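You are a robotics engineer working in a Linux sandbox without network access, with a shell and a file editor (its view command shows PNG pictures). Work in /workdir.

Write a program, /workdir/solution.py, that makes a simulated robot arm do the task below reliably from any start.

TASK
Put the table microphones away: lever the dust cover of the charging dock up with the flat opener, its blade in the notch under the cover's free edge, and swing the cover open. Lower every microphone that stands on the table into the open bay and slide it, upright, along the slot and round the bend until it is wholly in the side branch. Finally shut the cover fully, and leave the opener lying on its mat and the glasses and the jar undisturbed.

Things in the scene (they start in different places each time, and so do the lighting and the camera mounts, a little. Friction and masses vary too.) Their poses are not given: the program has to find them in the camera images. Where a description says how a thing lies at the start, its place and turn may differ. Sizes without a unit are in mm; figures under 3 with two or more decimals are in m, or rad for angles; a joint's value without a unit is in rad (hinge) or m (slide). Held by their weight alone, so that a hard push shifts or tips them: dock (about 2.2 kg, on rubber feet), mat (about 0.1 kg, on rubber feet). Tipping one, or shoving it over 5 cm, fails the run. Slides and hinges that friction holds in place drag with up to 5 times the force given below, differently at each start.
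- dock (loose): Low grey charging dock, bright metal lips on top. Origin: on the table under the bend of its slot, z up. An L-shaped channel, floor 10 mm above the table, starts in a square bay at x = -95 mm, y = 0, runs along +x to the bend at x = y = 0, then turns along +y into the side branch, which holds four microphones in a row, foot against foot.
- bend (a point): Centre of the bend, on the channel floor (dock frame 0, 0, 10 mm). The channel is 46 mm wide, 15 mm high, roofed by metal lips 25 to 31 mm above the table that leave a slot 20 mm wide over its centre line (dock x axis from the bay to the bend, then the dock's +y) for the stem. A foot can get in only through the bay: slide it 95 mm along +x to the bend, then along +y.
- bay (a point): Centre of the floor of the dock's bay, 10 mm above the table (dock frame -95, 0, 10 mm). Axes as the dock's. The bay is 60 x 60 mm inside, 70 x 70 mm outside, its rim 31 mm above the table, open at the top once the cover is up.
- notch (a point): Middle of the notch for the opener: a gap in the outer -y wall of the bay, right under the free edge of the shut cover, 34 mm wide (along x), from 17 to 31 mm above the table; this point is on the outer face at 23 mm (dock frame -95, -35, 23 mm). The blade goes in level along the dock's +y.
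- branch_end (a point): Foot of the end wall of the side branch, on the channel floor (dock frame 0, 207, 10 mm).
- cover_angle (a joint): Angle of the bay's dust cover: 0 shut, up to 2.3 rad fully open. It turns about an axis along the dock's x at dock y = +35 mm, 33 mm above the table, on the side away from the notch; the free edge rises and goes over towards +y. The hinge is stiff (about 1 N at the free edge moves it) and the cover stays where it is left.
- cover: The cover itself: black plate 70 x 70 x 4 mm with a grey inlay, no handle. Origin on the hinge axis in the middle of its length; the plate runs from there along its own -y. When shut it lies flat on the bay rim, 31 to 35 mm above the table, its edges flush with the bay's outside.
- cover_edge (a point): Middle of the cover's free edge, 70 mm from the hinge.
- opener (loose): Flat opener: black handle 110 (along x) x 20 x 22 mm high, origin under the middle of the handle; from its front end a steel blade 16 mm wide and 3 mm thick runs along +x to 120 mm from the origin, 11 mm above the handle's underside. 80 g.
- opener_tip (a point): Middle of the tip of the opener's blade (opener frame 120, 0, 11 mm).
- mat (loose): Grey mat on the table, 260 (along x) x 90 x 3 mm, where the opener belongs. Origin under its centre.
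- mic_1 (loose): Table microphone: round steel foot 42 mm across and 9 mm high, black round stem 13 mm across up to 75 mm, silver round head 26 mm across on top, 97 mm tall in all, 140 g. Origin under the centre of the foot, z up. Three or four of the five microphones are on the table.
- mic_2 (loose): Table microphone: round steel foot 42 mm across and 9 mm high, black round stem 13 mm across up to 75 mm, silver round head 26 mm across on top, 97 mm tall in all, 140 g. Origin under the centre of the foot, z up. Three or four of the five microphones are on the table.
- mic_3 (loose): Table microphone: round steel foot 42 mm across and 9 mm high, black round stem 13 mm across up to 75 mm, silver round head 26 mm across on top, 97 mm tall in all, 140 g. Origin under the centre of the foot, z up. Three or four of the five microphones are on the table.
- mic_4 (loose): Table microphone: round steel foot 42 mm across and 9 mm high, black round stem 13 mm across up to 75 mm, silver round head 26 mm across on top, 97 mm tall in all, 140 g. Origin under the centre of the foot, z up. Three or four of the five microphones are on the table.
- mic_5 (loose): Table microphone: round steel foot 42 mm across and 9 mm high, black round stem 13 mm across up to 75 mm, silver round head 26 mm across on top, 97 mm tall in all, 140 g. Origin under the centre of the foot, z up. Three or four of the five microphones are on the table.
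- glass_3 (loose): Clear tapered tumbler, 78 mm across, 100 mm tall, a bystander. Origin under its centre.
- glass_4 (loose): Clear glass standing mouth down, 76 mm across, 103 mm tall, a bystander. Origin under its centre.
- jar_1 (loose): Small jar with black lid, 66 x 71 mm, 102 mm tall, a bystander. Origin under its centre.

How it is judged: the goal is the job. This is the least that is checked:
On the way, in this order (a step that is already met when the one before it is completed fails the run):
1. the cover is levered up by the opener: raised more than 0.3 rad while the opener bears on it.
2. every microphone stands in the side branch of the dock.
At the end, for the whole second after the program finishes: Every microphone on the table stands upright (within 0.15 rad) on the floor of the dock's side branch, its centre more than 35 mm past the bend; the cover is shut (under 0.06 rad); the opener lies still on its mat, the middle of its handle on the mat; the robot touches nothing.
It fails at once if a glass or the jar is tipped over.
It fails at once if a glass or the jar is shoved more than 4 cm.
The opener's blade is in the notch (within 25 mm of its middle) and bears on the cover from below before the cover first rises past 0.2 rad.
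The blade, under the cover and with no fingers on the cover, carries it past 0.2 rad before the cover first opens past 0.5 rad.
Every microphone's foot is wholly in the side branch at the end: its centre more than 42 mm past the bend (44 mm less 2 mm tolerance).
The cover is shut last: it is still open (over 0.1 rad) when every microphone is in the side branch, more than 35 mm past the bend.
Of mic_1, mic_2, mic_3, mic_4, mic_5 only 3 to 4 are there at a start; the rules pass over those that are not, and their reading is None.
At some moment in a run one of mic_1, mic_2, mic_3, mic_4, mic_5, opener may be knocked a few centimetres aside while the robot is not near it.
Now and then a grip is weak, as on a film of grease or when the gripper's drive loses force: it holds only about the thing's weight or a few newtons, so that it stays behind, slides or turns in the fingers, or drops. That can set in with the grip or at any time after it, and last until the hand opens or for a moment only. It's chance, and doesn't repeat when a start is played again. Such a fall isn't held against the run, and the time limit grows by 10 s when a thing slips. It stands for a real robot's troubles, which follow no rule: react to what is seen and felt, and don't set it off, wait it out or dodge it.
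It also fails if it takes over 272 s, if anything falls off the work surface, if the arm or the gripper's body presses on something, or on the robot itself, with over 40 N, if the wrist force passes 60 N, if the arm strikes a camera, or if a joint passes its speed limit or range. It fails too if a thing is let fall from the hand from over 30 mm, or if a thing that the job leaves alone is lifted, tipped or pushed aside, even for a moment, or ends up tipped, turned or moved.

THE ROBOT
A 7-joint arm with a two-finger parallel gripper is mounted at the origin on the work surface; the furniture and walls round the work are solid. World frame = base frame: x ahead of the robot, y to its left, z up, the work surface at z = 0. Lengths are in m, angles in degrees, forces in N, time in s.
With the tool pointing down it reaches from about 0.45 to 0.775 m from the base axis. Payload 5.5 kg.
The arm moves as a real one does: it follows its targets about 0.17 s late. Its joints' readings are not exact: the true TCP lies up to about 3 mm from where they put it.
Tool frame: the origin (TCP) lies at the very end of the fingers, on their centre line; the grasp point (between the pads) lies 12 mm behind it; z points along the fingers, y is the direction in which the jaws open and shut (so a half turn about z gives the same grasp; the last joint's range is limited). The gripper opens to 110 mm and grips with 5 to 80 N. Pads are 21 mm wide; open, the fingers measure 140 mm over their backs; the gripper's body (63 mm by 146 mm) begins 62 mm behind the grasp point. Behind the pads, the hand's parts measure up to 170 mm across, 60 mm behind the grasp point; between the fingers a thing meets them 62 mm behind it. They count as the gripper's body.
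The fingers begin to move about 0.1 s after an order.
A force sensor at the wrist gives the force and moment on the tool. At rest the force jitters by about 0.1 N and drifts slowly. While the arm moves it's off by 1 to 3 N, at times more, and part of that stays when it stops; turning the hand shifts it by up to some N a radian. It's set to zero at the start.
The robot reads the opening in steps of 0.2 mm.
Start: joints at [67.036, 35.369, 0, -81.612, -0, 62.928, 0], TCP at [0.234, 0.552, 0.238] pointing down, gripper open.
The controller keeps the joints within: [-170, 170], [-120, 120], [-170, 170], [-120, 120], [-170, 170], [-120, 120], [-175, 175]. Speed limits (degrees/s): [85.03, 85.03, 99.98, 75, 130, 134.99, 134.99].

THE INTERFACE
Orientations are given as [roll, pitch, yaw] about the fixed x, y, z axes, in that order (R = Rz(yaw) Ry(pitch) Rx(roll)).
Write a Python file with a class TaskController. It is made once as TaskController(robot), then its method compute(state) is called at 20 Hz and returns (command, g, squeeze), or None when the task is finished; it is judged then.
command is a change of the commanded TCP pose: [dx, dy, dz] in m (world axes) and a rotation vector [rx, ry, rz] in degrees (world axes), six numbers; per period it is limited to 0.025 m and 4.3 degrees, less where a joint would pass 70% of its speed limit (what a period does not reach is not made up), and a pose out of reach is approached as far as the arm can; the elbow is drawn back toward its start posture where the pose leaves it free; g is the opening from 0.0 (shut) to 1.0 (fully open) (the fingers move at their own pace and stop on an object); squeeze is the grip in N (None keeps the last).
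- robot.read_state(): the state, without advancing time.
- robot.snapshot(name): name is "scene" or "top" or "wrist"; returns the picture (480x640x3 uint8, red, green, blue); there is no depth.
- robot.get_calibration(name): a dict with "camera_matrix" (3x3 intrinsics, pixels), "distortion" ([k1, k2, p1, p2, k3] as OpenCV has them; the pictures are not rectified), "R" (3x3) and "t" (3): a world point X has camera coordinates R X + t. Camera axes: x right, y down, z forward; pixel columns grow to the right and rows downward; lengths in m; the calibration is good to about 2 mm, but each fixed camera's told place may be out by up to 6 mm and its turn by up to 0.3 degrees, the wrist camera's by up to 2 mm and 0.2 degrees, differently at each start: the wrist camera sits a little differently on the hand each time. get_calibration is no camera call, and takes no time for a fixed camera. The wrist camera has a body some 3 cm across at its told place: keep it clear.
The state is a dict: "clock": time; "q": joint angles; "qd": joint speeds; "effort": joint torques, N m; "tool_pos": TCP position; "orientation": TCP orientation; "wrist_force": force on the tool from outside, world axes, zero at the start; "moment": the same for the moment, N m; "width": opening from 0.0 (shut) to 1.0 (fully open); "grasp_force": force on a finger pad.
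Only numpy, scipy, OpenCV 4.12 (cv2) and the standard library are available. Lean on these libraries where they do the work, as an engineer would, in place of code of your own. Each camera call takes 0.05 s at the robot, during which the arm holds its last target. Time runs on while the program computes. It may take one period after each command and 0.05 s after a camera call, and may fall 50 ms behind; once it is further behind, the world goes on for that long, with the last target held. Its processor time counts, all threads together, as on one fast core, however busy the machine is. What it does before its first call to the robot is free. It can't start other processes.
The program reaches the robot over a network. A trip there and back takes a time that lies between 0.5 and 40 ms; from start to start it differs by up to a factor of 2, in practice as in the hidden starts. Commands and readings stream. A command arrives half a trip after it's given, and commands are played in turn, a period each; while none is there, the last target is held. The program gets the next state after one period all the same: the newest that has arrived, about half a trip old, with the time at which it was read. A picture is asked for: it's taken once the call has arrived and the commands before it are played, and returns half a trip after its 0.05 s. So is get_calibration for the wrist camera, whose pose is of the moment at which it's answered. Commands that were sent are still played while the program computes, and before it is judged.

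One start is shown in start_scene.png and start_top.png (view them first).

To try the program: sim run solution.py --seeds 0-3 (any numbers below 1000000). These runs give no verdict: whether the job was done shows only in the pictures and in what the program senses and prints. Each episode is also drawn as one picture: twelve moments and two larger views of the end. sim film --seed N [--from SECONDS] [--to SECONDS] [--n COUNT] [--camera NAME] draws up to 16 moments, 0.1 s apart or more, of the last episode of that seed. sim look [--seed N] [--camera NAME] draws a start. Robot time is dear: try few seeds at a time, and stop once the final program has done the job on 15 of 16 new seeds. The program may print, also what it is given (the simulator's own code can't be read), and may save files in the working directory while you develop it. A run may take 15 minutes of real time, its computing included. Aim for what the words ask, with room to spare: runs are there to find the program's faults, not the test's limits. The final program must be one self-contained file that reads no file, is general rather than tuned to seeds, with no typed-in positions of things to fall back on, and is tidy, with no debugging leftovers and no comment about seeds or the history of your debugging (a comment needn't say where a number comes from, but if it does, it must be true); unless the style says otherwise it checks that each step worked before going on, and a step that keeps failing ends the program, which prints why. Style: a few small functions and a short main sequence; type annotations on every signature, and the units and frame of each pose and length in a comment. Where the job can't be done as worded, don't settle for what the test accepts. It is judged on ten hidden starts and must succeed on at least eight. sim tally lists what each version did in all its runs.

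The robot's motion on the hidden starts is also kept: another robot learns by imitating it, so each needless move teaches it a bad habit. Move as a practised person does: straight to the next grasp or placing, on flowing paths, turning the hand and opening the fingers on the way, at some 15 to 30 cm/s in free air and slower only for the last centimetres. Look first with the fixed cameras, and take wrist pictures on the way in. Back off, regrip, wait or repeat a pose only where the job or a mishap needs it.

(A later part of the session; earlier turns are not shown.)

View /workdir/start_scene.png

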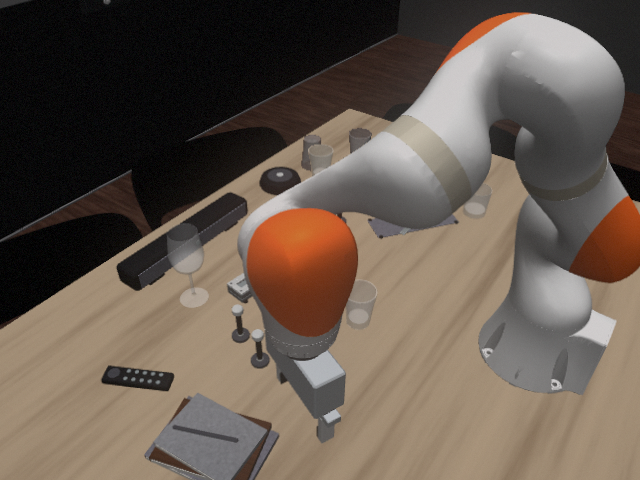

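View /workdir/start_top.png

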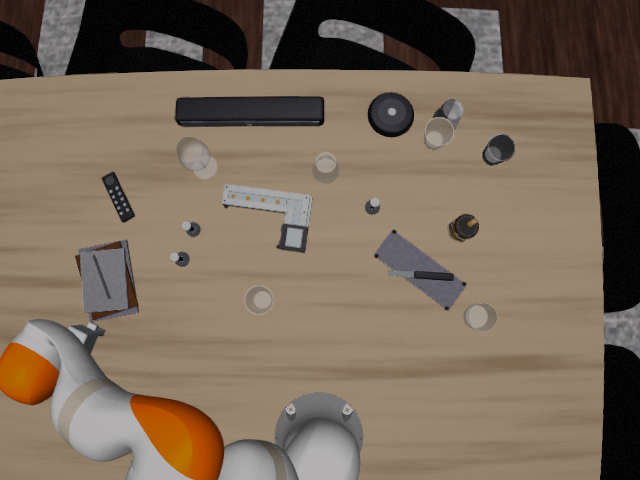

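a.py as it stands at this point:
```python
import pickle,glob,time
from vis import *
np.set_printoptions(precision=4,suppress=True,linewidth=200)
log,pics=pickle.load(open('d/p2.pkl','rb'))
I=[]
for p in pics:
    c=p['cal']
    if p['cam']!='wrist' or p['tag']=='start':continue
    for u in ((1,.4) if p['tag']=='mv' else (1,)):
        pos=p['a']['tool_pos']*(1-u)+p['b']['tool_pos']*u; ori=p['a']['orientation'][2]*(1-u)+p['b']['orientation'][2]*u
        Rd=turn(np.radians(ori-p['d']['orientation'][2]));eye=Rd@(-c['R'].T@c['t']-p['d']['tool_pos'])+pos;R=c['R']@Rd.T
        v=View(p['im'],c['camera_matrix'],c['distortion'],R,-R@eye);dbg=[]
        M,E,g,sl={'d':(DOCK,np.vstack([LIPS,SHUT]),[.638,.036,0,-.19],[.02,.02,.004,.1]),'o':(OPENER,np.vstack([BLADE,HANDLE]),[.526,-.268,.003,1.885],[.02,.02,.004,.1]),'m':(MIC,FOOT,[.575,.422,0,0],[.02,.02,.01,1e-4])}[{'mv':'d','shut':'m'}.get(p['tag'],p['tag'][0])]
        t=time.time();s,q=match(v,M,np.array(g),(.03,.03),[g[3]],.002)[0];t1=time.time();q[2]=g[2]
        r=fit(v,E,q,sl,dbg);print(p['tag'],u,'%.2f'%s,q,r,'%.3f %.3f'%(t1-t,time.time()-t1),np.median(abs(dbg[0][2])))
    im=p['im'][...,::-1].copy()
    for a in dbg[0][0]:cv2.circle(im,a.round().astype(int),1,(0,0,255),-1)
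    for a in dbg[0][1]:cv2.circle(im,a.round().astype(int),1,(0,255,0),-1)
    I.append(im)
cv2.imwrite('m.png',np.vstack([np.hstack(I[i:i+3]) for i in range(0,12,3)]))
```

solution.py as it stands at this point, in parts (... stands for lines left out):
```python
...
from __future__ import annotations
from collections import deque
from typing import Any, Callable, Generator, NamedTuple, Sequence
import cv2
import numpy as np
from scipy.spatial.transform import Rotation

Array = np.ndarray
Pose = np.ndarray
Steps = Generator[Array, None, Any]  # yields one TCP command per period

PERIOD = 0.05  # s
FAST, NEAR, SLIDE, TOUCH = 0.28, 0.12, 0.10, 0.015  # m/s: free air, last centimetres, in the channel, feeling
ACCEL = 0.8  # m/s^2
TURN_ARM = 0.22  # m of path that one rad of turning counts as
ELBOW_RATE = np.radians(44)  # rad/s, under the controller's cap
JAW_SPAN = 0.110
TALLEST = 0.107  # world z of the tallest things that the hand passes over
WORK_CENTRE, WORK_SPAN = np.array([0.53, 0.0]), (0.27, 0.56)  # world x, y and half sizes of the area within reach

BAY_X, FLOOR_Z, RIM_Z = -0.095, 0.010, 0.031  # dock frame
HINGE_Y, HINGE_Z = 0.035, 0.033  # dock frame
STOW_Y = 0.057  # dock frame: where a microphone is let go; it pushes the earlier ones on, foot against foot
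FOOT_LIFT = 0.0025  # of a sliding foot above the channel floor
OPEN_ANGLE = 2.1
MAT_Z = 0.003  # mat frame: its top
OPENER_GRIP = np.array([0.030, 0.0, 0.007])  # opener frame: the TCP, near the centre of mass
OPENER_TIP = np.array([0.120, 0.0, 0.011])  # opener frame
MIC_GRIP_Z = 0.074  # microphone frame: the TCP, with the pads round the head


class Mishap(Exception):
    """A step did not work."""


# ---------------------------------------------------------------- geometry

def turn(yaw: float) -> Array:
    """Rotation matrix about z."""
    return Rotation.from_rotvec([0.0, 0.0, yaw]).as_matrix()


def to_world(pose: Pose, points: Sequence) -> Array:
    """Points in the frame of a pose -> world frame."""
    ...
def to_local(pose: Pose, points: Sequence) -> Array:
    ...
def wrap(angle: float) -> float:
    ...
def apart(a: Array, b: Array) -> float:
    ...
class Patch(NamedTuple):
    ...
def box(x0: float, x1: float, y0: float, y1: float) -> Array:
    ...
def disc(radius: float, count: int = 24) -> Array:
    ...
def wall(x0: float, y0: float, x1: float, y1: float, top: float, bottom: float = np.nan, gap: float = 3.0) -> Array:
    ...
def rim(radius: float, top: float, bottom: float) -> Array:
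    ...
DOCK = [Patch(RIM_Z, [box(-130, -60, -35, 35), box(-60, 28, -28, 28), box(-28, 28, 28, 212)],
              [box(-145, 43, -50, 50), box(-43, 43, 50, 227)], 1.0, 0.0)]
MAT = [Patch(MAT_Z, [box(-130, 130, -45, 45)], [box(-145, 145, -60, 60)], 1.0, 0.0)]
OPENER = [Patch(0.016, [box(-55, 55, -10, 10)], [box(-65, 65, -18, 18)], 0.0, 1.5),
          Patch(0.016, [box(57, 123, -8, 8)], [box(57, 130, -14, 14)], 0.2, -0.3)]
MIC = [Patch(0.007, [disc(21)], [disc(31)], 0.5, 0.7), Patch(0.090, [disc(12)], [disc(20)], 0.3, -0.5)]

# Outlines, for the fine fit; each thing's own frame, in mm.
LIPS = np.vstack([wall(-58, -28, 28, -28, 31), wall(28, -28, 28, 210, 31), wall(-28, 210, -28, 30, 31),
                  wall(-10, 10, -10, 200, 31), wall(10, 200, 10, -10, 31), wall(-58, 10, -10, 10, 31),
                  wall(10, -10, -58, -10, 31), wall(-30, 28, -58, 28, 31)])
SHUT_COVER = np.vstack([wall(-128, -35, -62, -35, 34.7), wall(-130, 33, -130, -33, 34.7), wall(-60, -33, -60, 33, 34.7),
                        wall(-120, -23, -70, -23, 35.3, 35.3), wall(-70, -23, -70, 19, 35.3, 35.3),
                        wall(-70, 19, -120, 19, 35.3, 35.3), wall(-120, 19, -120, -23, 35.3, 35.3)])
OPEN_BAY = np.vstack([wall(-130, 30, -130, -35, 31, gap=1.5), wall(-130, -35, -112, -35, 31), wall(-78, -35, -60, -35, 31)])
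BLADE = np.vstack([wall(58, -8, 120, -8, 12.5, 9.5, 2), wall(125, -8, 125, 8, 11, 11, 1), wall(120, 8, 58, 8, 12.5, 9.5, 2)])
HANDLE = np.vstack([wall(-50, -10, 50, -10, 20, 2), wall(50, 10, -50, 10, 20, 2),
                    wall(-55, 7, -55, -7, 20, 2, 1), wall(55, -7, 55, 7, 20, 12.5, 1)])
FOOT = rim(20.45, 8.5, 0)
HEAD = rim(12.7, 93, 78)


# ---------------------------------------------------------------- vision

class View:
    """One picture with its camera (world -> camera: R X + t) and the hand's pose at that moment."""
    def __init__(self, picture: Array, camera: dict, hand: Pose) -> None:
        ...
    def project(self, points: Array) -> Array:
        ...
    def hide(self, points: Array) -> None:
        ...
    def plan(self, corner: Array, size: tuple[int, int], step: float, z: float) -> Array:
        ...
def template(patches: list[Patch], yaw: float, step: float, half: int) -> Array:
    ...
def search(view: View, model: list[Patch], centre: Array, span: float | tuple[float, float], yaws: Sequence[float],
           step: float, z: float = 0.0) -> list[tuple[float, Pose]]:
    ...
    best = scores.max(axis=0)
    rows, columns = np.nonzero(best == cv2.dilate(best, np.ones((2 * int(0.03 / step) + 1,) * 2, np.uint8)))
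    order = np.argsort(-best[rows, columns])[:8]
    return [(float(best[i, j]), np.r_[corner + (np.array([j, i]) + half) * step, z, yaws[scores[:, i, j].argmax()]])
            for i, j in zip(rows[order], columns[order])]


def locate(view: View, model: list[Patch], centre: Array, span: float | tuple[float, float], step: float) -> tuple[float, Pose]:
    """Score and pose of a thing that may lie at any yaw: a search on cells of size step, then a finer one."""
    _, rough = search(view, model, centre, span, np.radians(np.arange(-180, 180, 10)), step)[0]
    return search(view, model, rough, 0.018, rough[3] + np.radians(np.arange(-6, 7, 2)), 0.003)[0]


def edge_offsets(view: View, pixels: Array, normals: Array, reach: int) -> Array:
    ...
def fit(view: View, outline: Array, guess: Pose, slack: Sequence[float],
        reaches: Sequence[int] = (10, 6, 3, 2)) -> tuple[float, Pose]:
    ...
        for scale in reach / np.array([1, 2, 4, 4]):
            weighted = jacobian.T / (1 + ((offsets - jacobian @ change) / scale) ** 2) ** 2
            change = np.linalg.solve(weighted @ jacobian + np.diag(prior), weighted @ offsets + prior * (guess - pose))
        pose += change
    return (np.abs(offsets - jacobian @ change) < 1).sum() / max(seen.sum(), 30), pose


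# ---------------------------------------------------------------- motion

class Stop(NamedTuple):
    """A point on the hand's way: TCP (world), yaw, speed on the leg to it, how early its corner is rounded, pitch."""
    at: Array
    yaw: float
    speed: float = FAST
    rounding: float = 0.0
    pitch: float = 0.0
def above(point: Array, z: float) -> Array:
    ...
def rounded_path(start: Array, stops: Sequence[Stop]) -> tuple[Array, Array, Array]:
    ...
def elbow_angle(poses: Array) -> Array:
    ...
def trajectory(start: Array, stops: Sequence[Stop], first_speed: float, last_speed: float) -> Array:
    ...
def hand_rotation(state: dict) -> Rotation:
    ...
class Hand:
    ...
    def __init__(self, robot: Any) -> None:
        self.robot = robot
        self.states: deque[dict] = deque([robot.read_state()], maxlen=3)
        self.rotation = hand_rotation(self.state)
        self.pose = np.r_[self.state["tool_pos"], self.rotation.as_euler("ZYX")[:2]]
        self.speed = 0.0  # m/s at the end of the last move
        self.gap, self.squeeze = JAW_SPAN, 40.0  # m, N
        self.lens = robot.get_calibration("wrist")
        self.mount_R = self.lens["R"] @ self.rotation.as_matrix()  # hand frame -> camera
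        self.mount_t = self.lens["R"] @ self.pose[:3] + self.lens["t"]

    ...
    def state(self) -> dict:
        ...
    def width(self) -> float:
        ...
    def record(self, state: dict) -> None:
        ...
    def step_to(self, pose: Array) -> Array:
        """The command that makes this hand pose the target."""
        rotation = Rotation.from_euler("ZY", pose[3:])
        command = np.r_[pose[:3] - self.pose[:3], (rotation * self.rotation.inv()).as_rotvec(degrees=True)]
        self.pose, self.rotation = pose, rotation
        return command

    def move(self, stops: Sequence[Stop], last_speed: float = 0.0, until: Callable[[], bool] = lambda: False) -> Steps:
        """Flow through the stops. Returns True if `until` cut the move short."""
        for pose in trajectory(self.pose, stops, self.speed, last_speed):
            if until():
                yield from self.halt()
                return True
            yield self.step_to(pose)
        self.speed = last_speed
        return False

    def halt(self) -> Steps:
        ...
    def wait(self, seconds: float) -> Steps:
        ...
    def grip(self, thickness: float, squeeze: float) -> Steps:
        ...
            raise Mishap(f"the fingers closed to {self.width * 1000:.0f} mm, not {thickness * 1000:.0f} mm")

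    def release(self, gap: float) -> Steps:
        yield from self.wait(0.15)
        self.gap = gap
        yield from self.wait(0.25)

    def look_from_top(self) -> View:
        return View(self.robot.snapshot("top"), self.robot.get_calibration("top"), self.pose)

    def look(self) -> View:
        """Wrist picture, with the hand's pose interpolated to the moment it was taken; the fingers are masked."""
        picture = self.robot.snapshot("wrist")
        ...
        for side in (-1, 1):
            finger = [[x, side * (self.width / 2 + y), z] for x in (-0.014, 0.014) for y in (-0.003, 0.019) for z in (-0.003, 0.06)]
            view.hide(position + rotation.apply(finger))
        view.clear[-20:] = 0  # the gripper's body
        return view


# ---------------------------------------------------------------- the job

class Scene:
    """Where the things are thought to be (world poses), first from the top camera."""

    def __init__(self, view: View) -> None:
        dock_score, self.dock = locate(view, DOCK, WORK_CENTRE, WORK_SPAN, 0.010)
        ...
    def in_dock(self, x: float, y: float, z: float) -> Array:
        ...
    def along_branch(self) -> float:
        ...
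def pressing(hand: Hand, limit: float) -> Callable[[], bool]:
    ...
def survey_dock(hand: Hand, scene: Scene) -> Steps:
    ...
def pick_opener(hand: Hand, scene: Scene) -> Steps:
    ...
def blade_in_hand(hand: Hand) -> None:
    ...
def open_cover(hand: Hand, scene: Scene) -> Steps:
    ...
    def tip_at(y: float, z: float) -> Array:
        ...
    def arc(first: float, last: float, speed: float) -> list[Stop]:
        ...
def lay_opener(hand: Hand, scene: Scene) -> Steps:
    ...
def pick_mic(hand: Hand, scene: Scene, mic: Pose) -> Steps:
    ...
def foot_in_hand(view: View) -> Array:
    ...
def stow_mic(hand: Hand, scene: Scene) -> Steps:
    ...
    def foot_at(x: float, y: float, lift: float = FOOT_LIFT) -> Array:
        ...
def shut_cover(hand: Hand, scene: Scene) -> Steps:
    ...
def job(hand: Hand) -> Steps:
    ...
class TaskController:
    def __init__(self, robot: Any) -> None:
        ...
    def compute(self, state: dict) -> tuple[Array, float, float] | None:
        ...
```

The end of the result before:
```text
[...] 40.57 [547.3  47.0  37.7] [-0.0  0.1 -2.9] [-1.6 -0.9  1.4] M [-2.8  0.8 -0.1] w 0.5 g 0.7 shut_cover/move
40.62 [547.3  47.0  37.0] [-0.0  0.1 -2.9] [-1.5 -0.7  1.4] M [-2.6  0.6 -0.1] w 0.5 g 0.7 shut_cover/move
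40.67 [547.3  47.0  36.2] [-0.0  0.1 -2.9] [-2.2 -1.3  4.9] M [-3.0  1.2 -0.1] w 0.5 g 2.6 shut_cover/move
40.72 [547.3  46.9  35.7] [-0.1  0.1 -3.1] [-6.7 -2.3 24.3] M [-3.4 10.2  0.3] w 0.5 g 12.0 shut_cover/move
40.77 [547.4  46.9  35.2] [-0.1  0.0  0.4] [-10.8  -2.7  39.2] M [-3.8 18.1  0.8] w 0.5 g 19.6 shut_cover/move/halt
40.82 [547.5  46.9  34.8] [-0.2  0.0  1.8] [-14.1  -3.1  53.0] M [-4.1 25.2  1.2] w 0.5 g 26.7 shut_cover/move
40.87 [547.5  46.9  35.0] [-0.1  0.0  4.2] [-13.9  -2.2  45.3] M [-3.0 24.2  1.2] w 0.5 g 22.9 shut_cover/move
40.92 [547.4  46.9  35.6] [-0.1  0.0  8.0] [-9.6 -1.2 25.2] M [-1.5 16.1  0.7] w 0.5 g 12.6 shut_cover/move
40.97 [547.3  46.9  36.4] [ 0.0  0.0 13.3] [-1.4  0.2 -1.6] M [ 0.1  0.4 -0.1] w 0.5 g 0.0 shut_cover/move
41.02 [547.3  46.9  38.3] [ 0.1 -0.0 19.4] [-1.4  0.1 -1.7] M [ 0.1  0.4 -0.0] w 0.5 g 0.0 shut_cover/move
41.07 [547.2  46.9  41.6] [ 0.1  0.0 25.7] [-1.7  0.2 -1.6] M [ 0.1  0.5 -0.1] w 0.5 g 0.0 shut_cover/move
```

```bash
cd /workdir; cat > a.py <<'E'
import pickle,time
from solution import *
from scipy.optimize import least_squares
np.set_printoptions(precision=4,suppress=True,linewidth=200)
log,views=pickle.load(open('d/run_662453294918.pkl','rb'))
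def V(i):
    v=views[i];w=View(v['im'],v['cam'],v['hand']);w.clear=v['clear'];return w
op=np.array([0.5255,-0.2666,0.0042,1.8678])
print('blade on mat',fit(V(2),BLADE,op,[.003,.003,.01,.02]),fit(V(2),HANDLE,op,[.003,.003,.01,.02]))
mics={6:[0.3892,0.3096,0.0016,0],10:[0.5709,0.4234,0.0021,0],14:[0.4354,0.4402,0.0019,0]}
for r,a,b in((12,93,78),(12,92,80),(12.2,91,80),(12.2,90,82),(12.4,90,82),(12.4,88,84)):
    print(r,a,b,[(round(s,2),(p-m)[:3]*1e3) for i,m in mics.items() for s,p in [fit(V(i),rim(r,a,b),np.array(m),[.02,.02,.02,1e-4])]])
dock=np.array([0.6408,0.0377,0.0015,-0.1919]);d2=np.array([0.6428,0.0414,0.0014,-0.1833])
UP=[Patch(0.016,[disc(6)],[disc(13)],0,.6),Patch(0.034,[disc(6)],[disc(13)],0,.6),Patch(0.087,[disc(12)],[disc(19)],.2,-.6)]
for i in (6,10,14,8,12,16,18,7):
    v=V(i);z=.0015 if i in mics else .0115;t=time.time()
    r=search(v,UP,v.hand,.05,[0.],.002,z);t=time.time()-t
    print(i,'%.3f'%t)
    for s,p in r[:3]:
        sh,q=fit(v,rim(12.2,91,80),p,[.01,.01,.001,1e-4]);D=dock if i<12 else d2
        print('   %.2f %.2f'%(s,sh),(p[:3]-mics[i][:3] if i in mics else to_local(D,p[:3]))*1e3,(q[:3]-mics[i][:3] if i in mics else to_local(D,q[:3]))*1e3)
# wine glass
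_,pics=pickle.load(open('d/p2.pkl','rb'));P={p['tag']:p for p in pics};I=[]
for n in('scene','top'):
    v=View(P[n]['im'],P[n]['cal'],None);im=cv2.resize(P[n]['im'][...,::-1],None,fx=5,fy=5,interpolation=cv2.INTER_CUBIC)
    c=np.array([.791,.330,0,0])
    for z,r,col in((0,35,(0,255,0)),(.15,33,(0,0,255)),(.18,33,(255,0,0)),(.21,33,(0,255,255))):
        for q in v.project(to_world(c,np.c_[disc(r),np.full(24,z)])):cv2.circle(im,(q*5+2).astype(int),1,col,-1)
    u=(v.project(np.array([[.791,.33,.09]]))[0]*5).astype(int);I.append(im[u[1]-350:u[1]+350,u[0]-300:u[0]+300])
cv2.imwrite('m.png',np.hstack(I))
E
python3 a.py
```

View /workdir/m.png

```text
blade on mat (np.float64(1.0), array([ 0.5268, -0.2652, -0.0181,  1.8693])) (np.float64(1.0), array([ 0.5256, -0.2668,  0.0038,  1.8654]))
12 93 78 [(np.float64(0.85), array([-0.1026, -1.8079, -3.9845])), (np.float64(0.8), array([ 0.0735, -1.8479, -3.8805])), (np.float64(0.87), array([-0.1587, -1.8328, -3.8274]))]
12 92 80 [(np.float64(0.83), array([-0.0002,  1.0475,  2.8362])), (np.float64(0.87), array([0.032 , 1.0105, 3.1831])), (np.float64(0.87), array([-0.0436,  1.0777,  3.1039]))]
12.2 91 80 [(np.float64(0.9), array([0.0011, 0.7658, 2.7408])), (np.float64(0.92), array([0.0142, 0.7646, 3.1341])), (np.float64(0.88), array([-0.0336,  0.8032,  3.0018]))]
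12.2 90 82 [(np.float64(1.0), array([0.0687, 3.2206, 8.59  ])), (np.float64(0.98), array([0.1219, 2.9754, 8.5905])), (np.float64(1.0), array([0.1403, 3.1851, 8.7393]))]
12.4 90 82 [(np.float64(1.0), array([0.0265, 2.0916, 5.8073])), (np.float64(1.0), array([0.0746, 1.8661, 5.7595])), (np.float64(1.0), array([0.0648, 2.0506, 5.9181]))]
12.4 88 84 [(np.float64(0.87), array([ 0.0868,  4.6015, 12.5264])), (np.float64(0.88), array([ 0.1607,  4.3826, 12.7636])), (np.float64(0.68), array([0.101 , 2.5154, 5.3021]))]
6 0.026
   0.68 0.85 [-1.4429 -0.3256 -0.1   ] [-0.0092 -0.1028  0.6054]
   0.04 0.00 [ 52.5571 -28.3256  -0.1   ] [ 52.5571 -28.3256  -0.1   ]
10 0.019
   0.72 0.83 [-0.5772 -1.0211 -0.6   ] [-0.0479 -0.3981  0.1949]
14 0.019
   0.73 0.82 [-0.6275 -1.1015 -0.4   ] [-0.0389 -0.2828  0.3187]
   0.01 0.00 [ 51.3725 -13.1015  -0.4   ] [ 51.3725 -13.1015  -0.4   ]
8 0.019
   0.76 0.40 [ 0.5058 53.5206 10.    ] [-0.2993 56.4607 10.5848]
   0.09 0.13 [-57.3497  89.14    10.    ] [-55.6035  89.5649  10.0007]
12 0.019
   0.84 0.32 [ 2.5903 79.8217 10.1   ] [ 2.1628 79.6347 10.1331]
   0.69 0.84 [-3.155  34.0069 10.1   ] [-1.8429 36.1982 10.2899]
   0.09 0.18 [-58.4481  90.8811  10.1   ] [-60.3681  90.4598  10.1678]
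16 0.019
   0.80 0.32 [ 1.3305 49.5711 10.1   ] [ 0.3201 49.7656  9.8742]
   0.69 0.77 [ 2.4137 98.5897 10.1   ] [ 2.1176 97.9215 11.6572]
   0.08 0.10 [-56.5811  87.6532  10.1   ] [-56.2468  89.63    10.1   ]
18 0.020
   0.84 0.85 [ 0.4721 53.5308 10.1   ] [-0.1045 55.0672 10.4946]
   0.63 0.35 [  3.8864 100.9475  10.1   ] [ 3.1644 99.3924  9.9268]
   0.08 0.10 [-56.3459  85.7134  10.1   ] [-55.9085  86.0689  10.0822]
7 0.020
   0.51 0.34 [-88.8657 -47.9942  10.    ] [-85.1181 -47.4274  10.0523]
   0.50 0.35 [-64.4765  36.203   10.    ] [-63.5472  36.8006  10.022 ]
   0.41 0.05 [-123.7005   36.9207   10.    ] [-126.629    36.7276    9.9986]
```

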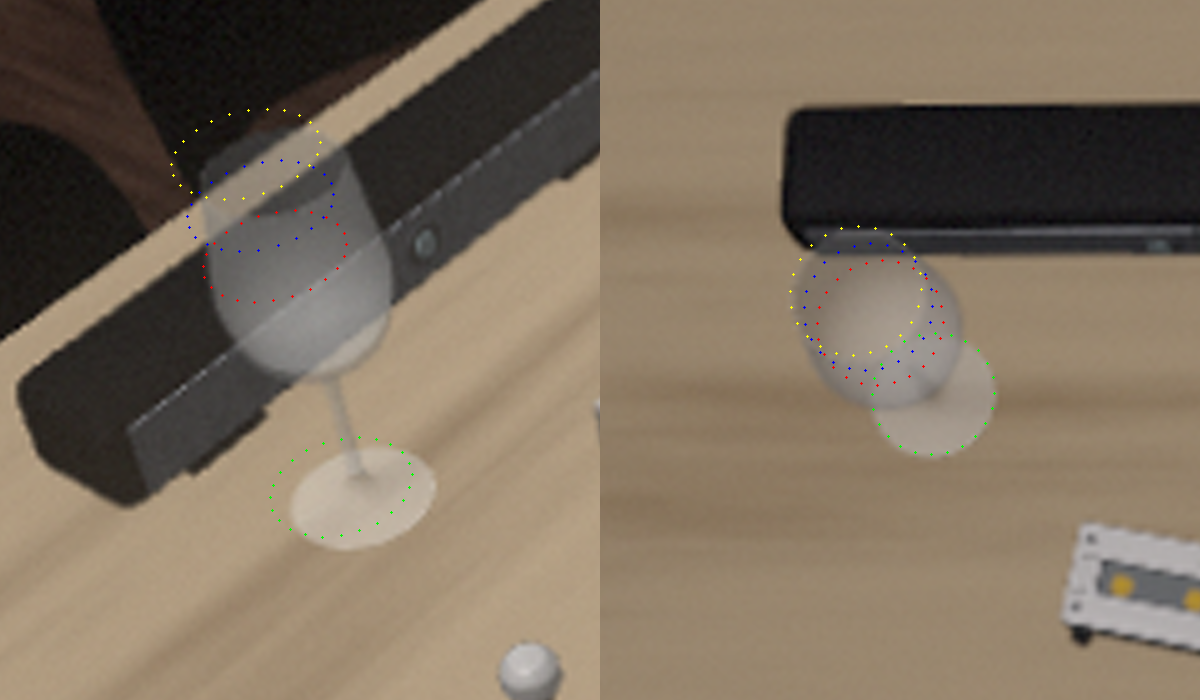

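```bash
cd /workdir; cat > ed.py <<'E'
s=open('solution.py').read()
def rep(a,b):
    global s
    assert s.count(a)==1,a
    s=s.replace(a,b)
rep('FAST, NEAR, SLIDE, TOUCH = 0.28, 0.12, 0.10, 0.015  # m/s: free air, last centimetres, in the channel, feeling',
    'FAST, NEAR, SLIDE, TOUCH = 0.28, 0.12, 0.10, 0.004  # m/s: free air, last centimetres, in the dock, feeling')
rep('JAW_SPAN = 0.110\n','JAW_SPAN, JAW_GAP = 0.110, 0.050  # the fingers fully open, and open for a grasp\nTRIES = 5\n')
rep('STOW_Y = 0.057  # dock frame: where a microphone is let go; it pushes the earlier ones on, foot against foot\n',
'''# Dock frame: where the last microphone is let go, and where each other one is, pushing the row on, foot against
# foot. The hand thus stays away from the tall things beyond the end of the branch.
LAST_Y, OTHERS_Y = 0.056, 0.099
''')
rep('OPEN_ANGLE = 2.1','OPEN_ANGLE = 1.9  # of the blade about the hinge')
rep('''
# Outlines, for''','''STEM = [Patch(0.016, [disc(6)], [disc(13)], 0.0, 0.6), Patch(0.034, [disc(6)], [disc(13)], 0.0, 0.6),
        Patch(0.087, [disc(12)], [disc(19)], 0.2, -0.6)]  # a microphone from close by, its foot hidden or not

# Outlines, for''')
rep('''BLADE = np.vstack([wall(58, -8, 120, -8, 12.5, 9.5, 2), wall(125, -8, 125, 8, 11, 11, 1), wall(120, 8, 58, 8, 12.5, 9.5, 2)])
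HANDLE = np.vstack([wall(-50, -10, 50, -10, 20, 2), wall(50, 10, -50, 10, 20, 2),
                    wall(-55, 7, -55, -7, 20, 2, 1), wall(55, -7, 55, 7, 20, 12.5, 1)])''',
'''BLADE = np.vstack([wall(58, -7.8, 120, -7.8, 12.5, 9.5), wall(120, 7.8, 58, 7.8, 12.5, 9.5),
                   wall(125, -7, 125, 7, 11, 11, 1), wall(55, -7, 55, 7, 20, 12.5, 1)])
HANDLE = np.vstack([wall(-50, -10, 50, -10, 20, 2), wall(50, 10, -50, 10, 20, 2), wall(-55, 7, -55, -7, 20, 2, 1)])''')
rep('HEAD = rim(12.7, 93, 78)','HEAD = rim(12.5, 91, 80)')
rep('''

# ---------------------------------------------------------------- motion''','''

def cover_angle(view: View, dock: Pose) -> float:
    """The angle at which the cover's black border stands out best from what lies round it."""
    def brightness(angle: float, margin: float) -> Array:
        side, end = np.linspace(0.008, 0.064, 12), np.linspace(-0.03, 0.03, 12)
        x = np.r_[np.full(12, -0.035 - margin), np.full(12, 0.035 + margin), end]
        radius = np.r_[side, side, np.full(12, 0.070 + margin)]
        points = np.c_[BAY_X + x, HINGE_Y - radius * np.cos(angle), HINGE_Z + radius * np.sin(angle)]
        pixels = view.project(to_world(dock, points))[None].astype(np.float32)
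        seen = cv2.remap(view.clear, pixels, None, cv2.INTER_NEAREST)[0] > 0
        return np.where(seen, np.log(cv2.remap(view.picture, pixels, None, cv2.INTER_LINEAR)[0].mean(axis=1) + 15), np.nan)

    angles = np.arange(0.0, 2.31, 0.05)
    contrast = np.array([np.nansum(brightness(angle, 0.003) - brightness(angle, -0.003)) for angle in angles])
    return float(angles[contrast > 0.9 * contrast.max()].mean()) if contrast.max() > 0 else 0.0


# ---------------------------------------------------------------- motion''')
a=s.index('    def move(self');b=s.index('    def look_from_top')
s=s[:a]+'''    def move(self, stops: Sequence[Stop], last_speed: float = 0.0, limit: float = 15.0) -> Steps:
        """Flow through the stops; halt if the held thing is lost or the force changes by more than limit (N)."""
        zero = np.mean([state["wrist_force"] for state in self.states], axis=0)
        for pose in trajectory(self.pose, stops, self.speed, last_speed):
            if self.held and self.width < self.held - 0.008:
                self.held = 0.0
                yield from self.halt()
                raise Mishap("it slipped out of the fingers")
            if np.linalg.norm(self.state["wrist_force"] - zero) > limit:
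                yield from self.halt()
                raise Blocked("something is in the way")
            yield self.step_to(pose)
        self.speed = last_speed

    def halt(self) -> Steps:
        """Take the target back to where the lagging arm was a moment ago."""
        self.speed = 0.0
        back = self.states[-2]["tool_pos"] - self.pose[:3]
        if np.linalg.norm(back) > 0.03:  # too fast to stop short: let the arm catch up
            yield from self.wait(0.2)
            return
        count = int(np.linalg.norm(back) / 0.01) + 1
        for _ in range(count):
            yield self.step_to(self.pose + np.r_[back / count, 0, 0])

    def wait(self, seconds: float) -> Steps:
        self.speed = 0.0
        for _ in range(round(seconds / PERIOD)):
            yield np.zeros(6)

    def grip(self, thickness: float, squeeze: float) -> Steps:
        """Close, with squeeze (N), on a thing this thick."""
        yield from self.wait(0.1)
        self.gap, self.squeeze = 0.0, squeeze
        yield from self.wait(0.25)
        for _ in range(12):
            if abs(self.states[-1]["width"] - self.states[-2]["width"]) * JAW_SPAN < 0.0005:
                break
            yield from self.wait(PERIOD)
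        if abs(self.width - thickness) > 0.005:
            raise Mishap(f"the fingers closed to {self.width * 1000:.0f} mm, not {thickness * 1000:.0f} mm")
        self.held = self.width

    def release(self) -> Steps:
        """Let the arm arrive, then open the fingers."""
        yield from self.wait(0.15)
        self.gap, self.held = JAW_GAP, 0.0
        yield from self.wait(0.25)

'''+s[b:]
rep("        self.lens = robot.get_cal","        self.held = 0.0  # thickness of the thing in the fingers\n        self.lens = robot.get_cal")
rep('''    """A step did not work."""
''','''    """A step did not work."""


class Blocked(Mishap):
    """A move met more force than it should."""
''')
a=s.index('# ---------------------------------------------------------------- the job');b=s.index('class TaskController')
s=s[:a]+'''# ---------------------------------------------------------------- the scene

class Scene:
    """Where the things are thought to be (world poses), at first from the top camera."""

    def __init__(self, view: View) -> None:
        dock_score, self.dock = locate(view, DOCK, WORK_CENTRE, WORK_SPAN, 0.010)
        mat_score, self.mat = locate(view, MAT, WORK_CENTRE, WORK_SPAN, 0.010)
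        self.opener_score, self.opener = locate(view, OPENER, self.mat, 0.13, 0.005)
        found = search(view, MIC, WORK_CENTRE, WORK_SPAN, [0.0], 0.003)[:4]
        self.mics = [pose for score, pose in found if score > 0.8]  # those still to be put away, the next one first
        self.top_error = np.zeros(4)  # add to a pose from the top camera to get the wrist camera's
        self.cover = 0.0
        print("DBG scene", dock_score, mat_score, self.opener_score, [round(s, 2) for s, _ in found])
        if min(dock_score, mat_score) < 0.6 or self.opener_score < 0.4 or len(self.mics) < 3:
            raise Mishap("the top camera does not show the dock, the mat, the opener and three microphones")

    @property
    def table(self) -> float:
        """World z of the table, as the arm reads it."""
        return self.dock[2]

    @property
    def along_branch(self) -> float:
        """The hand's yaw at the dock: camera towards the dock's +y, jaws across the branch."""
        return wrap(self.dock[3] + np.pi / 2)

    def in_dock(self, x: float, y: float, z: float) -> Array:
        return to_world(self.dock, [x, y, z])

    def in_channel(self, point: Array) -> bool:
        """Is this world point over the bay's floor or the slot?"""
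        x, y, _ = to_local(self.dock, point[:3])
        return (-0.11 < x < 0.012 and abs(y) < 0.014) or (abs(x) < 0.012 and 0 < y < 0.2)

    def on_mat(self, point: Array, margin: float) -> bool:
        return bool(np.all(np.abs(to_local(self.mat, point[:3])[:2]) < np.array([0.130, 0.045]) - margin))

    def track_mics(self, view: View) -> None:
        """Follow microphones that have been knocked aside, where the top camera can see them."""
        for i, mic in enumerate(self.mics):
            others = self.mics[:i] + self.mics[i + 1:]
            found = [pose + self.top_error for score, pose in search(view, MIC, mic, 0.07, [0.0], 0.003) if score > 0.8]
            found = [pose for pose in found if all(apart(pose, other) > 0.02 for other in others)]
            if found and not self.in_channel(mic):
                self.mics[i] = min(found, key=lambda pose: apart(pose, mic))

    def track_opener(self, view: View, span: float = 0.08) -> bool:
        """Follow the opener with the top camera. False if it cannot be seen."""
        score, pose = search(view, OPENER, self.opener - self.top_error, 0.009, [self.opener[3]], 0.003)[0]
        if score < 0.8 * self.opener_score:
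            score, pose = locate(view, OPENER, self.opener, span, 0.005)
        print("DBG track opener", round(score / self.opener_score, 2), pose + self.top_error - self.opener)
        if score > 0.65 * self.opener_score:
            self.opener = pose + self.top_error
        return score > 0.65 * self.opener_score


def survey_dock(hand: Hand, scene: Scene) -> Steps:
    """Measure the dock while flying over it towards the opener, and with it the top camera's error."""
    hand.gap = JAW_GAP
    yield from hand.move([Stop(scene.in_dock(BAY_X + 0.025, 0.0, 0.19), scene.along_branch)], 0.22)
    view = hand.look()
    _, rough = search(view, DOCK, scene.dock, 0.024, [scene.dock[3]], 0.003)[0]
    share, dock = fit(view, np.vstack([LIPS, SHUT_COVER]), rough, [0.02, 0.02, 0.004, 0.1])
    print("DBG dock", share, dock, dock - scene.dock)
    if share < 0.55:
        raise Mishap("the wrist camera does not show the dock")
    scene.top_error = (dock - scene.dock) * [1, 1, 1, 0]
    scene.dock, scene.mat, scene.opener = dock, scene.mat + scene.top_error, scene.opener + scene.top_error
    scene.mics = [mic + scene.top_error for mic in scene.mics]


def rise(hand: Hand, z: float) -> Stop:
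    """The first corner of a way that leaves straight upwards, to world height z at least."""
    return Stop(above(hand.pose, max(z, hand.pose[2])), hand.pose[3], rounding=0.035 * (z > hand.pose[2]))


def step_aside(hand: Hand, point: Array) -> Steps:
    """Swing the arm out of the top camera's view of a world point, and return that view."""
    bearing = np.arctan2(point[1], point[0])
    bearing -= np.copysign(0.7, bearing)
    yield from hand.move([rise(hand, 0.2), Stop(turn(bearing) @ [0.55, 0.0, 0.2], hand.pose[3])])
    yield from hand.wait(0.2)
    return hand.look_from_top()


# ---------------------------------------------------------------- the opener and the cover

def sight_opener(view: View, scene: Scene) -> Pose | None:
    """The opener's pose in a wrist picture, near where it is thought to be or else farther off."""
    z = scene.table + MAT_Z
    for rough in (lambda: search(view, OPENER, scene.opener, 0.024, [scene.opener[3]], 0.002, z)[0],
                  lambda: locate(view, OPENER, scene.opener, 0.08, 0.004, z)):
        score, pose = rough()
        share, pose = fit(view, np.vstack([BLADE, HANDLE]), pose, [0.02, 0.02, 0.004, 0.1])
        print("DBG opener", round(score, 2), round(share, 2), pose, pose - scene.opener)
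        if score > 0.4 and share > 0.55:
            return pose
    return None


def pick_opener(hand: Hand, scene: Scene) -> Steps:
    """Take the opener by the front of its handle, the blade on the camera's side."""
    hand.gap = JAW_GAP
    grip, yaw = to_world(scene.opener, OPENER_GRIP), wrap(scene.opener[3])
    leave = [rise(hand, 0.15)] if hand.pose[2] < 0.14 else []
    yield from hand.move([*leave, Stop(above(grip, 0.16), yaw, rounding=0.04), Stop(above(grip, 0.115), yaw)], 0.18)
    opener = sight_opener(hand.look(), scene)
    if opener is None:
        scene.track_opener((yield from step_aside(hand, scene.opener)), 0.15)
        raise Mishap("the opener is not where it was")
    lying = scene.table + MAT_Z
    scene.opener = np.r_[opener[:2], opener[2] if opener[2] > lying + 0.007 else lying, opener[3]]
    grip, yaw = to_world(scene.opener, OPENER_GRIP), wrap(opener[3])
    yield from hand.move([Stop(grip + [0, 0, 0.045], yaw, 0.2, 0.02), Stop(grip, yaw, NEAR)])
    yield from hand.grip(0.020, 70)


def carrying_height(hand: Hand, scene: Scene, goal: Array, yaw: float, low: float) -> float:
    """World z for the TCP on the opener's way to goal: low, unless a microphone stands near that way."""
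    ends = [[-0.09, 0, 0], [0.10, 0, 0]]
    swept = np.vstack([to_world(hand.pose, ends), to_world(np.r_[goal, yaw], ends)])[:, :2].astype(np.float32)
    near = any(cv2.pointPolygonTest(cv2.convexHull(swept), tuple(mic[:2]), True) > -0.045 for mic in scene.mics)
    return TALLEST + 0.03 if near else low


def check_blade(view: View, hand: Hand) -> None:
    """The opener must still sit in the fingers as it was gripped."""
    guess = np.r_[to_world(view.hand, -OPENER_GRIP), view.hand[3]]
    share, pose = fit(view, BLADE, guess, [0.005, 0.005, 0.01, 0.02], (14, 8, 4, 2))
    shift = to_local(view.hand, pose[:3]) + OPENER_GRIP
    print("DBG blade", round(share, 2), shift)
    if share < 0.4 or abs(shift[0]) > 0.005 or abs(shift[2]) > 0.007:
        raise Mishap("the opener has shifted in the fingers")


def lever_cover(hand: Hand, scene: Scene) -> Steps:
    """Put the blade into the notch, lever the cover up, and swing it open on an arc about the hinge."""
    yaw = scene.along_branch
    # With a microphone under the gripper's body, the handle is raised a little so that the body clears its head.
    crowded = any(np.all(np.abs(to_local(scene.dock, mic[:3])[:2] - [BAY_X, -0.135]) < [0.10, 0.08]) for mic in scene.mics)
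    pitch = 0.1 * crowded
    reach = Rotation.from_euler("ZY", [yaw, pitch]).apply(OPENER_TIP - OPENER_GRIP)

    def tip_at(y: float, z: float, speed: float, rounding: float = 0.005, pitch: float = pitch) -> Stop:
        return Stop(scene.in_dock(BAY_X, y, z) - reach, yaw, speed, rounding, pitch)

    def arc(first: float, last: float, speed: float) -> list[Stop]:
        return [tip_at(HINGE_Y - 0.054 * np.cos(a), HINGE_Z + 0.054 * np.sin(a), speed) for a in np.linspace(first, last, 8)]

    ready = tip_at(-0.064, 0.024, 0.15, 0.012)
    high = carrying_height(hand, scene, ready.at, yaw, 0.055)
    yield from hand.move([rise(hand, high), Stop(above(ready.at, high), yaw, rounding=0.03, pitch=pitch),
                          ready._replace(at=ready.at + [0, 0, 0.012])], NEAR)
    check_blade(hand.look(), hand)
    yield from hand.move([ready, tip_at(-0.019, 0.024, 0.06, 0.003), *arc(-0.05, 0.65, 0.06)], 0.06, limit=14)
    scene.cover = cover_angle(hand.look(), scene.dock)
    print("DBG cover", scene.cover)
    if scene.cover < 0.3:
        raise Mishap("the cover did not rise")
    yield from hand.move(arc(0.8, OPEN_ANGLE, SLIDE), limit=14)
    yield from hand.wait(0.1)
    scene.cover = cover_angle(hand.look(), scene.dock)
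    print("DBG cover", scene.cover)
    if scene.cover < 1.7:
        raise Mishap("the cover did not swing open")


def lay_opener(hand: Hand, scene: Scene, leave: Sequence[Stop] = ()) -> Steps:
    """Lay the opener along the middle of its mat, with a grip light enough to let it settle flat."""
    yaw = hand.pose[3] + wrap(2 * (scene.mat[3] - hand.pose[3])) / 2
    opener = np.r_[scene.mat[:2], scene.table + MAT_Z, yaw]
    grip = to_world(opener, OPENER_GRIP)
    high = carrying_height(hand, scene, grip, yaw, 0.07)
    if high > hand.pose[2] + 0.01 and not leave:
        leave = [rise(hand, high)]
    yield from hand.move([*leave, Stop(above(grip, high), yaw, rounding=0.035), Stop(grip + [0, 0, 0.025], yaw)], NEAR)
    hand.squeeze, scene.opener = 10.0, opener
    yield from hand.move([Stop(grip + [0, 0, 0.001], yaw, 0.07)], limit=30)
    yield from hand.release()


def recover_opener(hand: Hand, scene: Scene) -> Steps:
    """After a mishap: draw the opener out and lay it down for a fresh grip, or note where it fell."""
    try:
        if hand.held:
            back = to_world(hand.pose, [-0.07, 0.0, 0.008])
            high = carrying_height(hand, scene, scene.mat[:3], hand.pose[3], 0.08)
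            yield from lay_opener(hand, scene, [Stop(back, hand.pose[3], 0.08, 0.01), Stop(above(back, max(high, back[2])), hand.pose[3], rounding=0.02)])
            return
    except Mishap as mishap:
        print(f"Laying the opener down: {mishap}.")
    if hand.gap == 0.0:
        scene.opener = np.r_[to_world(hand.pose, -OPENER_GRIP)[:2], scene.table + MAT_Z, hand.pose[3]]
        yield from hand.release()


def open_cover(hand: Hand, scene: Scene) -> Steps:
    """Fetch the opener, open the cover with it unless it is open, and put the opener back."""
    yield from pick_opener(hand, scene)
    if scene.cover < 1.7:
        yield from lever_cover(hand, scene)
    yield from lay_opener(hand, scene)


def shut_cover(hand: Hand, scene: Scene) -> Steps:
    """Sweep the cover over with the shut fingers, feel it land on the rim, and look that it lies flat."""
    yaw, x = scene.along_branch, BAY_X + 0.012  # dock x of the fingers: the side away from whatever stands by the bay

    def tip_at(angle: float) -> Array:
        return scene.in_dock(x, HINGE_Y + 0.0105 - 0.06 * np.cos(angle), HINGE_Z + 0.002 + 0.06 * np.sin(angle))

    first = scene.cover + 0.35
    yield from hand.move([Stop(above(hand.pose, max(hand.pose[2], TALLEST + 0.005)), yaw)], NEAR)
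    hand.gap = 0.0
    yield from hand.move([rise(hand, TALLEST + 0.025), Stop(above(tip_at(first), TALLEST + 0.02), yaw, rounding=0.018),
                          Stop(tip_at(first), yaw, 0.15)], 0.08)
    sweep = [Stop(tip_at(angle), yaw, NEAR if angle > 0.25 else 0.04, 0.005) for angle in np.linspace(first, 0.045, 14)[1:]]
    try:
        yield from hand.move(sweep, TOUCH, limit=18)
        yield from hand.move([Stop(above(hand.pose, scene.table + RIM_Z - 0.001), yaw, TOUCH)], limit=7)
    except Blocked:
        pass
    print("DBG pressed", hand.pose[2] - scene.table)
    yield from hand.move([Stop(above(hand.pose, TALLEST + 0.013), yaw)], limit=60)
    view = hand.look()
    share, cover = fit(view, SHUT_COVER, scene.dock, [0.0005, 0.0005, 0.005, 0.002], (4, 3, 2))
    print("DBG shut", share, cover - scene.dock, cover_angle(view, scene.dock))
    if share < 0.6 or cover[2] > scene.table + 0.002:
        scene.cover = cover_angle(view, scene.dock)
        raise Mishap("the cover is not flat")


# ---------------------------------------------------------------- the microphones

def sight_mic(view: View, scene: Scene, guess: Pose, span: float) -> Pose | None:
    """Pose of the standing microphone nearest to guess in a wrist picture."""
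    inside = scene.in_channel(guess)
    found = search(view, STEM, guess, span, [0.0], 0.002, scene.table + FLOOR_Z * inside)
    for score, rough in sorted(found, key=lambda match: apart(match[1], guess)):
        if score < 0.4 or (scene.in_channel(rough) and not inside and to_local(scene.dock, rough[:3])[1] > 0.03):
            continue
        if scene.in_channel(rough):
            share, mic = fit(view, HEAD, np.r_[rough[:2], scene.table + FLOOR_Z, 0.0], [0.01, 0.01, 1e-4, 1e-4], (14, 8, 4, 2))
        else:
            share, mic = fit(view, np.vstack([FOOT, HEAD]), rough, [0.01, 0.01, 0.005, 1e-4])
        print("DBG mic", round(score, 2), round(share, 2), to_local(scene.dock, mic[:3]), mic - guess)
        if share > 0.45:
            return mic
    return None


def gripping_yaw(scene: Scene, mic: Pose) -> float:
    """The hand's yaw at the dock, unless the fingers need another to stay clear of a neighbour."""
    def room(yaw: float) -> float:
        fingers = to_world(np.r_[mic[:3], yaw], [[0, -0.033, 0], [0, 0.033, 0]])
        return min([0.035] + [apart(finger, other) for finger in fingers for other in scene.mics[1:]])

    return max(scene.along_branch + np.radians([0, 40, -40, -80]), key=room)


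def find_mic(hand: Hand, scene: Scene) -> Steps:
    """Fly to the next microphone and measure it on the way down; failing that from higher up, or from the top."""
    hand.gap = JAW_GAP
    guess = scene.mics[0]
    yaw = gripping_yaw(scene, guess)
    if apart(hand.pose, guess) > 0.04:
        yield from hand.move([rise(hand, 0.15), Stop(above(guess, 0.165), yaw, rounding=0.04), Stop(above(guess, 0.128), yaw)], NEAR)
    else:
        yield from hand.move([Stop(above(hand.pose, 0.128), yaw, rounding=0.012), Stop(above(guess, 0.132), yaw)])
    mic = sight_mic(hand.look(), scene, guess, 0.046)
    if mic is None:
        hand.speed = 0.0
        yield from hand.move([Stop(to_world(hand.pose, [-0.02, 0.0, 0.07]), yaw)])
        yield from hand.wait(0.3)
        mic = sight_mic(hand.look(), scene, guess, 0.11)
    if mic is None:
        raise Mishap("the microphone is not to be seen")
    scene.mics[0] = mic


def grip_mic(hand: Hand, scene: Scene) -> Steps:
    """Take the next microphone by its head."""
    mic = scene.mics[0]
    yaw, grip = gripping_yaw(scene, mic), mic[:3] + [0, 0, MIC_GRIP_Z]
    over = max(0.028, min(hand.pose[2] - grip[2], 0.02 + 1.5 * apart(hand.pose, mic)))
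    yield from hand.move([Stop(grip + [0, 0, over], yaw, 0.18, 0.012), Stop(grip, yaw, NEAR)])
    yield from hand.grip(0.025, 30)


def carry_to_bay(hand: Hand, scene: Scene) -> Steps:
    """Bring the microphone over the bay, and measure dock and foot in one picture. Returns the foot in the hand frame."""
    yaw, bay, high = scene.along_branch, scene.in_dock(BAY_X, 0, 0), TALLEST + 0.012 + MIC_GRIP_Z
    yield from hand.move([rise(hand, high), Stop(above(bay, high), yaw, rounding=0.04),
                          Stop(above(bay, 0.065 + MIC_GRIP_Z), yaw, 0.2)], NEAR)
    view = hand.look()
    share, dock = fit(view, np.vstack([LIPS, OPEN_BAY]), scene.dock, [0.005, 0.005, 0.001, 0.02])
    print("DBG dock", round(share, 2), dock - scene.dock)
    if share > 0.55:
        scene.dock = dock
    guess = np.r_[to_world(view.hand, [0, 0, -MIC_GRIP_Z]), 0.0]
    tries = [fit(view, FOOT, guess + np.r_[turn(yaw) @ [shift, 0, 0], 0], [0.005, 0.005, 0.004, 1e-4]) for shift in (0.0, -0.006, 0.006)]
    share, foot = max(tries, key=lambda result: result[0])
    print("DBG foot", round(share, 2), to_local(view.hand, foot[:3]))
    return to_local(view.hand, foot[:3])


def set_down_in_bay(hand: Hand, scene: Scene, foot: Array) -> Steps:
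    """Lower a microphone that hangs askew or low (foot: hand frame) gently into the bay."""
    yaw, hand.squeeze = scene.along_branch, 10.0
    offset = turn(yaw) @ [0.6 * foot[0], foot[1], min(foot[2], -MIC_GRIP_Z)]
    yield from hand.move([Stop(scene.in_dock(BAY_X, 0, RIM_Z + 0.015) - offset, yaw, NEAR, 0.005),
                          Stop(scene.in_dock(BAY_X, 0, FLOOR_Z + 0.003) - offset, yaw, 0.04)], limit=8)


def slide_mic(hand: Hand, scene: Scene, foot: Array, goal_y: float) -> Steps:
    """Lower the foot (given in the hand frame) to just over the floor, and slide it round the bend to dock y = goal_y."""
    yaw = scene.along_branch
    offset = turn(yaw) @ foot
    x, y, z = to_local(scene.dock, hand.pose[:3] + offset)

    def foot_at(x: float, y: float, speed: float, rounding: float, lift: float = FOOT_LIFT) -> Stop:
        return Stop(scene.in_dock(x, y, FLOOR_Z + lift) - offset, yaw, speed, rounding)

    if z > RIM_Z:
        stops = [foot_at(BAY_X, 0, NEAR, 0.01, 0.028), foot_at(BAY_X, 0, 0.08, 0.003, 0.010), foot_at(BAY_X + 0.002, 0, 0.06, 0.004)]
    else:
        stops = [foot_at(x, y, 0.05, 0.002)]
    if x < BAY_X + 0.012:
        stops.append(foot_at(BAY_X + 0.016, 0, 0.07, 0.005))
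    if x < -0.008:
        stops.append(foot_at(0, 0, SLIDE, 0.010))
    stops += [foot_at(0, max(y, goal_y - 0.01), SLIDE, 0.005), foot_at(0, goal_y, 0.07, 0.0, 0.0015)]
    yield from hand.move(stops, limit=9)


def stow_mic(hand: Hand, scene: Scene) -> Steps:
    """Take the next microphone, from the table or from wherever it has got to, into the side branch."""
    goal_y = OTHERS_Y if len(scene.mics) > 1 else LAST_Y

    def arrived(mic: Pose | None) -> bool:
        return mic is not None and scene.in_channel(mic) and to_local(scene.dock, mic[:3])[1] > goal_y - 0.006

    yield from find_mic(hand, scene)
    if arrived(scene.mics[0]):
        return
    yield from grip_mic(hand, scene)
    foot = np.array([0.0, 0.0, -MIC_GRIP_Z])
    if not scene.in_channel(scene.mics[0]):
        foot = yield from carry_to_bay(hand, scene)
        if abs(foot[0]) > 0.003 or abs(foot[2] + MIC_GRIP_Z) > 0.004:
            yield from set_down_in_bay(hand, scene, foot)
            raise Mishap("it has shifted in the fingers")
    yield from slide_mic(hand, scene, foot, goal_y)
    yield from hand.release()
    scene.mics[0] = np.r_[scene.in_dock(0, goal_y - 0.008, FLOOR_Z), 0.0]
    top = hand.look_from_top()
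    scene.track_mics(top)
    if not arrived(sight_mic(hand.look(), scene, scene.mics[0], 0.024)):
        raise Mishap("it has stayed behind in the channel")


def recover_mic(hand: Hand, scene: Scene) -> Steps:
    """After a mishap: let go, and expect the microphone under the hand."""
    if hand.gap == 0.0:
        x, y, _ = to_local(scene.dock, hand.pose[:3])
        lag = 0.015 if scene.in_channel(hand.pose) and y > 0.015 else 0.0
        scene.mics[0] = np.r_[scene.in_dock(x, y - lag, 0.0), 0.0]
        yield from hand.release()


# ---------------------------------------------------------------- the job

def attempt(name: str, step: Callable[[Hand, Scene], Steps], hand: Hand, scene: Scene,
            recover: Callable[[Hand, Scene], Steps] | None = None) -> Steps:
    """Do a step, recovering and trying again after a mishap; a step that keeps failing ends the job."""
    for _ in range(TRIES):
        try:
            return (yield from step(hand, scene))
        except Mishap as mishap:
            print(f"{name}, at {hand.state['clock']:.1f} s: {mishap}.")
            if recover:
                yield from recover(hand, scene)
    raise Mishap(f"{name.lower()} failed {TRIES} times")


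def job(hand: Hand) -> Steps:
    """The main sequence."""
    scene = Scene(hand.look_from_top())
    yield from attempt("Measuring the dock", survey_dock, hand, scene)
    yield from attempt("Opening the cover", open_cover, hand, scene, recover_opener)
    scene.track_mics(hand.look_from_top())
    while scene.mics:
        scene.mics.sort(key=lambda mic: apart(mic, hand.pose))
        yield from attempt("Stowing a microphone", stow_mic, hand, scene, recover_mic)
        scene.mics.pop(0)
    yield from attempt("Shutting the cover", shut_cover, hand, scene)
    scene.track_opener(hand.look_from_top())
    if not scene.on_mat(scene.opener, 0.008):
        yield from attempt("Putting the opener back", open_cover, hand, scene, recover_opener)
        yield from hand.move([rise(hand, 0.08)])


'''+s[b:]
rep('''span: float | tuple[float, float], step: float) -> tuple[float, Pose]:''','''span: float | tuple[float, float], step: float,
           z: float = 0.0) -> tuple[float, Pose]:''')
rep("180, 10)), step)[0]","180, 10)), step, z)[0]")
rep("7, 2)), 0.003)[0]","7, 2)), 0.003, z)[0]")
open('solution.py','w').write(s)
E
python3 ed.py; cat > a.py <<'E'
import pickle,time
from solution import *
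np.set_printoptions(precision=4,suppress=True,linewidth=200)
log,views=pickle.load(open('d/run_662453294918.pkl','rb'))
def V(i):
    v=views[i];w=View(v['im'],v['cam'],v['hand']);w.clear=v['clear'];return w
sc=Scene(V(0));sc.dock=np.array([0.6408,0.0377,0.0015,-0.1919])
for i in (1,4,5,7,11,19):t=time.time();print(i,cover_angle(V(i),sc.dock),time.time()-t)
sight_opener(V(2),sc)
for i in (3,5):
    try:check_blade(V(i),None)
    except Mishap as e:print(e)
for i in (6,10,14,8,12,16,18):t=time.time();print(i);sight_mic(V(i),sc,V(i).hand,.046);print(time.time()-t)
sc.opener=np.r_[sc.mat[:3],sc.mat[3]+np.pi]
for i in (9,13,20):t=time.time();sc.track_mics(V(i));t1=time.time();sc.track_opener(V(i));print(sc.mics,t1-t,time.time()-t1)
E
python3 a.py
```

```text
DBG scene 0.8505499958992004 0.897648811340332 1.0076347589492798 [1.04, 1.03, 0.95, 0.67]
1 0.05000000000000001 0.03804206848144531
4 0.32500000000000007 0.036711692810058594
5 1.9250000000000003 0.03682255744934082
7 2.15 0.03694319725036621
11 2.15 0.03664803504943848
19 0.0 0.03712105751037598
DBG opener 1.08 0.95 [ 0.5255 -0.2666  0.0043  1.8696] [ 0.0005 -0.0006  0.0043  0.0195]
DBG blade 0.97 [ 0.002  -0.0006  0.0055]
DBG blade 0.79 [-0.0029 -0.002  -0.0059]
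6
DBG mic 0.68 0.91 [-0.2989  0.2189  0.0005] [-0.0046  0.0023 -0.1457 -1.3791]
0.030627012252807617
10
DBG mic 0.72 0.82 [-0.1422  0.3653  0.0014] [-0.0054  0.005  -0.1448 -1.3795]
0.031116247177124023
14
DBG mic 0.73 0.84 [-0.2785  0.356   0.0012] [-0.0074  0.0032 -0.1449 -1.3794]
0.03036212921142578
8
DBG mic 0.76 0.82 [-0.0007  0.0566  0.01  ] [-0.0006 -0.0008 -0.0752 -1.3784]
0.02978992462158203
12
DBG mic 0.84 0.92 [0.0014 0.0867 0.01  ] [ 0.0068  0.0211 -0.0721 -1.3789]
0.0294039249420166
16
DBG mic 0.8 0.33 [0.002  0.0537 0.01  ] [-0.0001 -0.0078 -0.0742 -1.3787]
DBG mic 0.69 0.93 [0.0028 0.1014 0.01  ] [ 0.0097  0.0389 -0.0742 -1.3787]
0.04102492332458496
18
DBG mic 0.84 0.82 [0.0005 0.0589 0.01  ] [-0.0005 -0.0025 -0.0891 -1.3822]
0.030664443969726562
DBG track opener 0.95 [0. 0. 0. 0.]
[array([0.575, 0.423, 0.   , 0.   ]), array([0.44 , 0.441, 0.   , 0.   ]), array([0.392, 0.312, 0.   , 0.   ])] 0.03890275955200195 0.009849071502685547
DBG track opener 0.95 [0. 0. 0. 0.]
[array([0.575, 0.423, 0.   , 0.   ]), array([0.44 , 0.441, 0.   , 0.   ]), array([0.392, 0.312, 0.   , 0.   ])] 0.03828692436218262 0.009478092193603516
DBG track opener 0.95 [0. 0. 0. 0.]
[array([0.575, 0.423, 0.   , 0.   ]), array([0.44 , 0.441, 0.   , 0.   ]), array([0.392, 0.312, 0.   , 0.   ])] 0.03754115104675293 0.009560823440551758
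```

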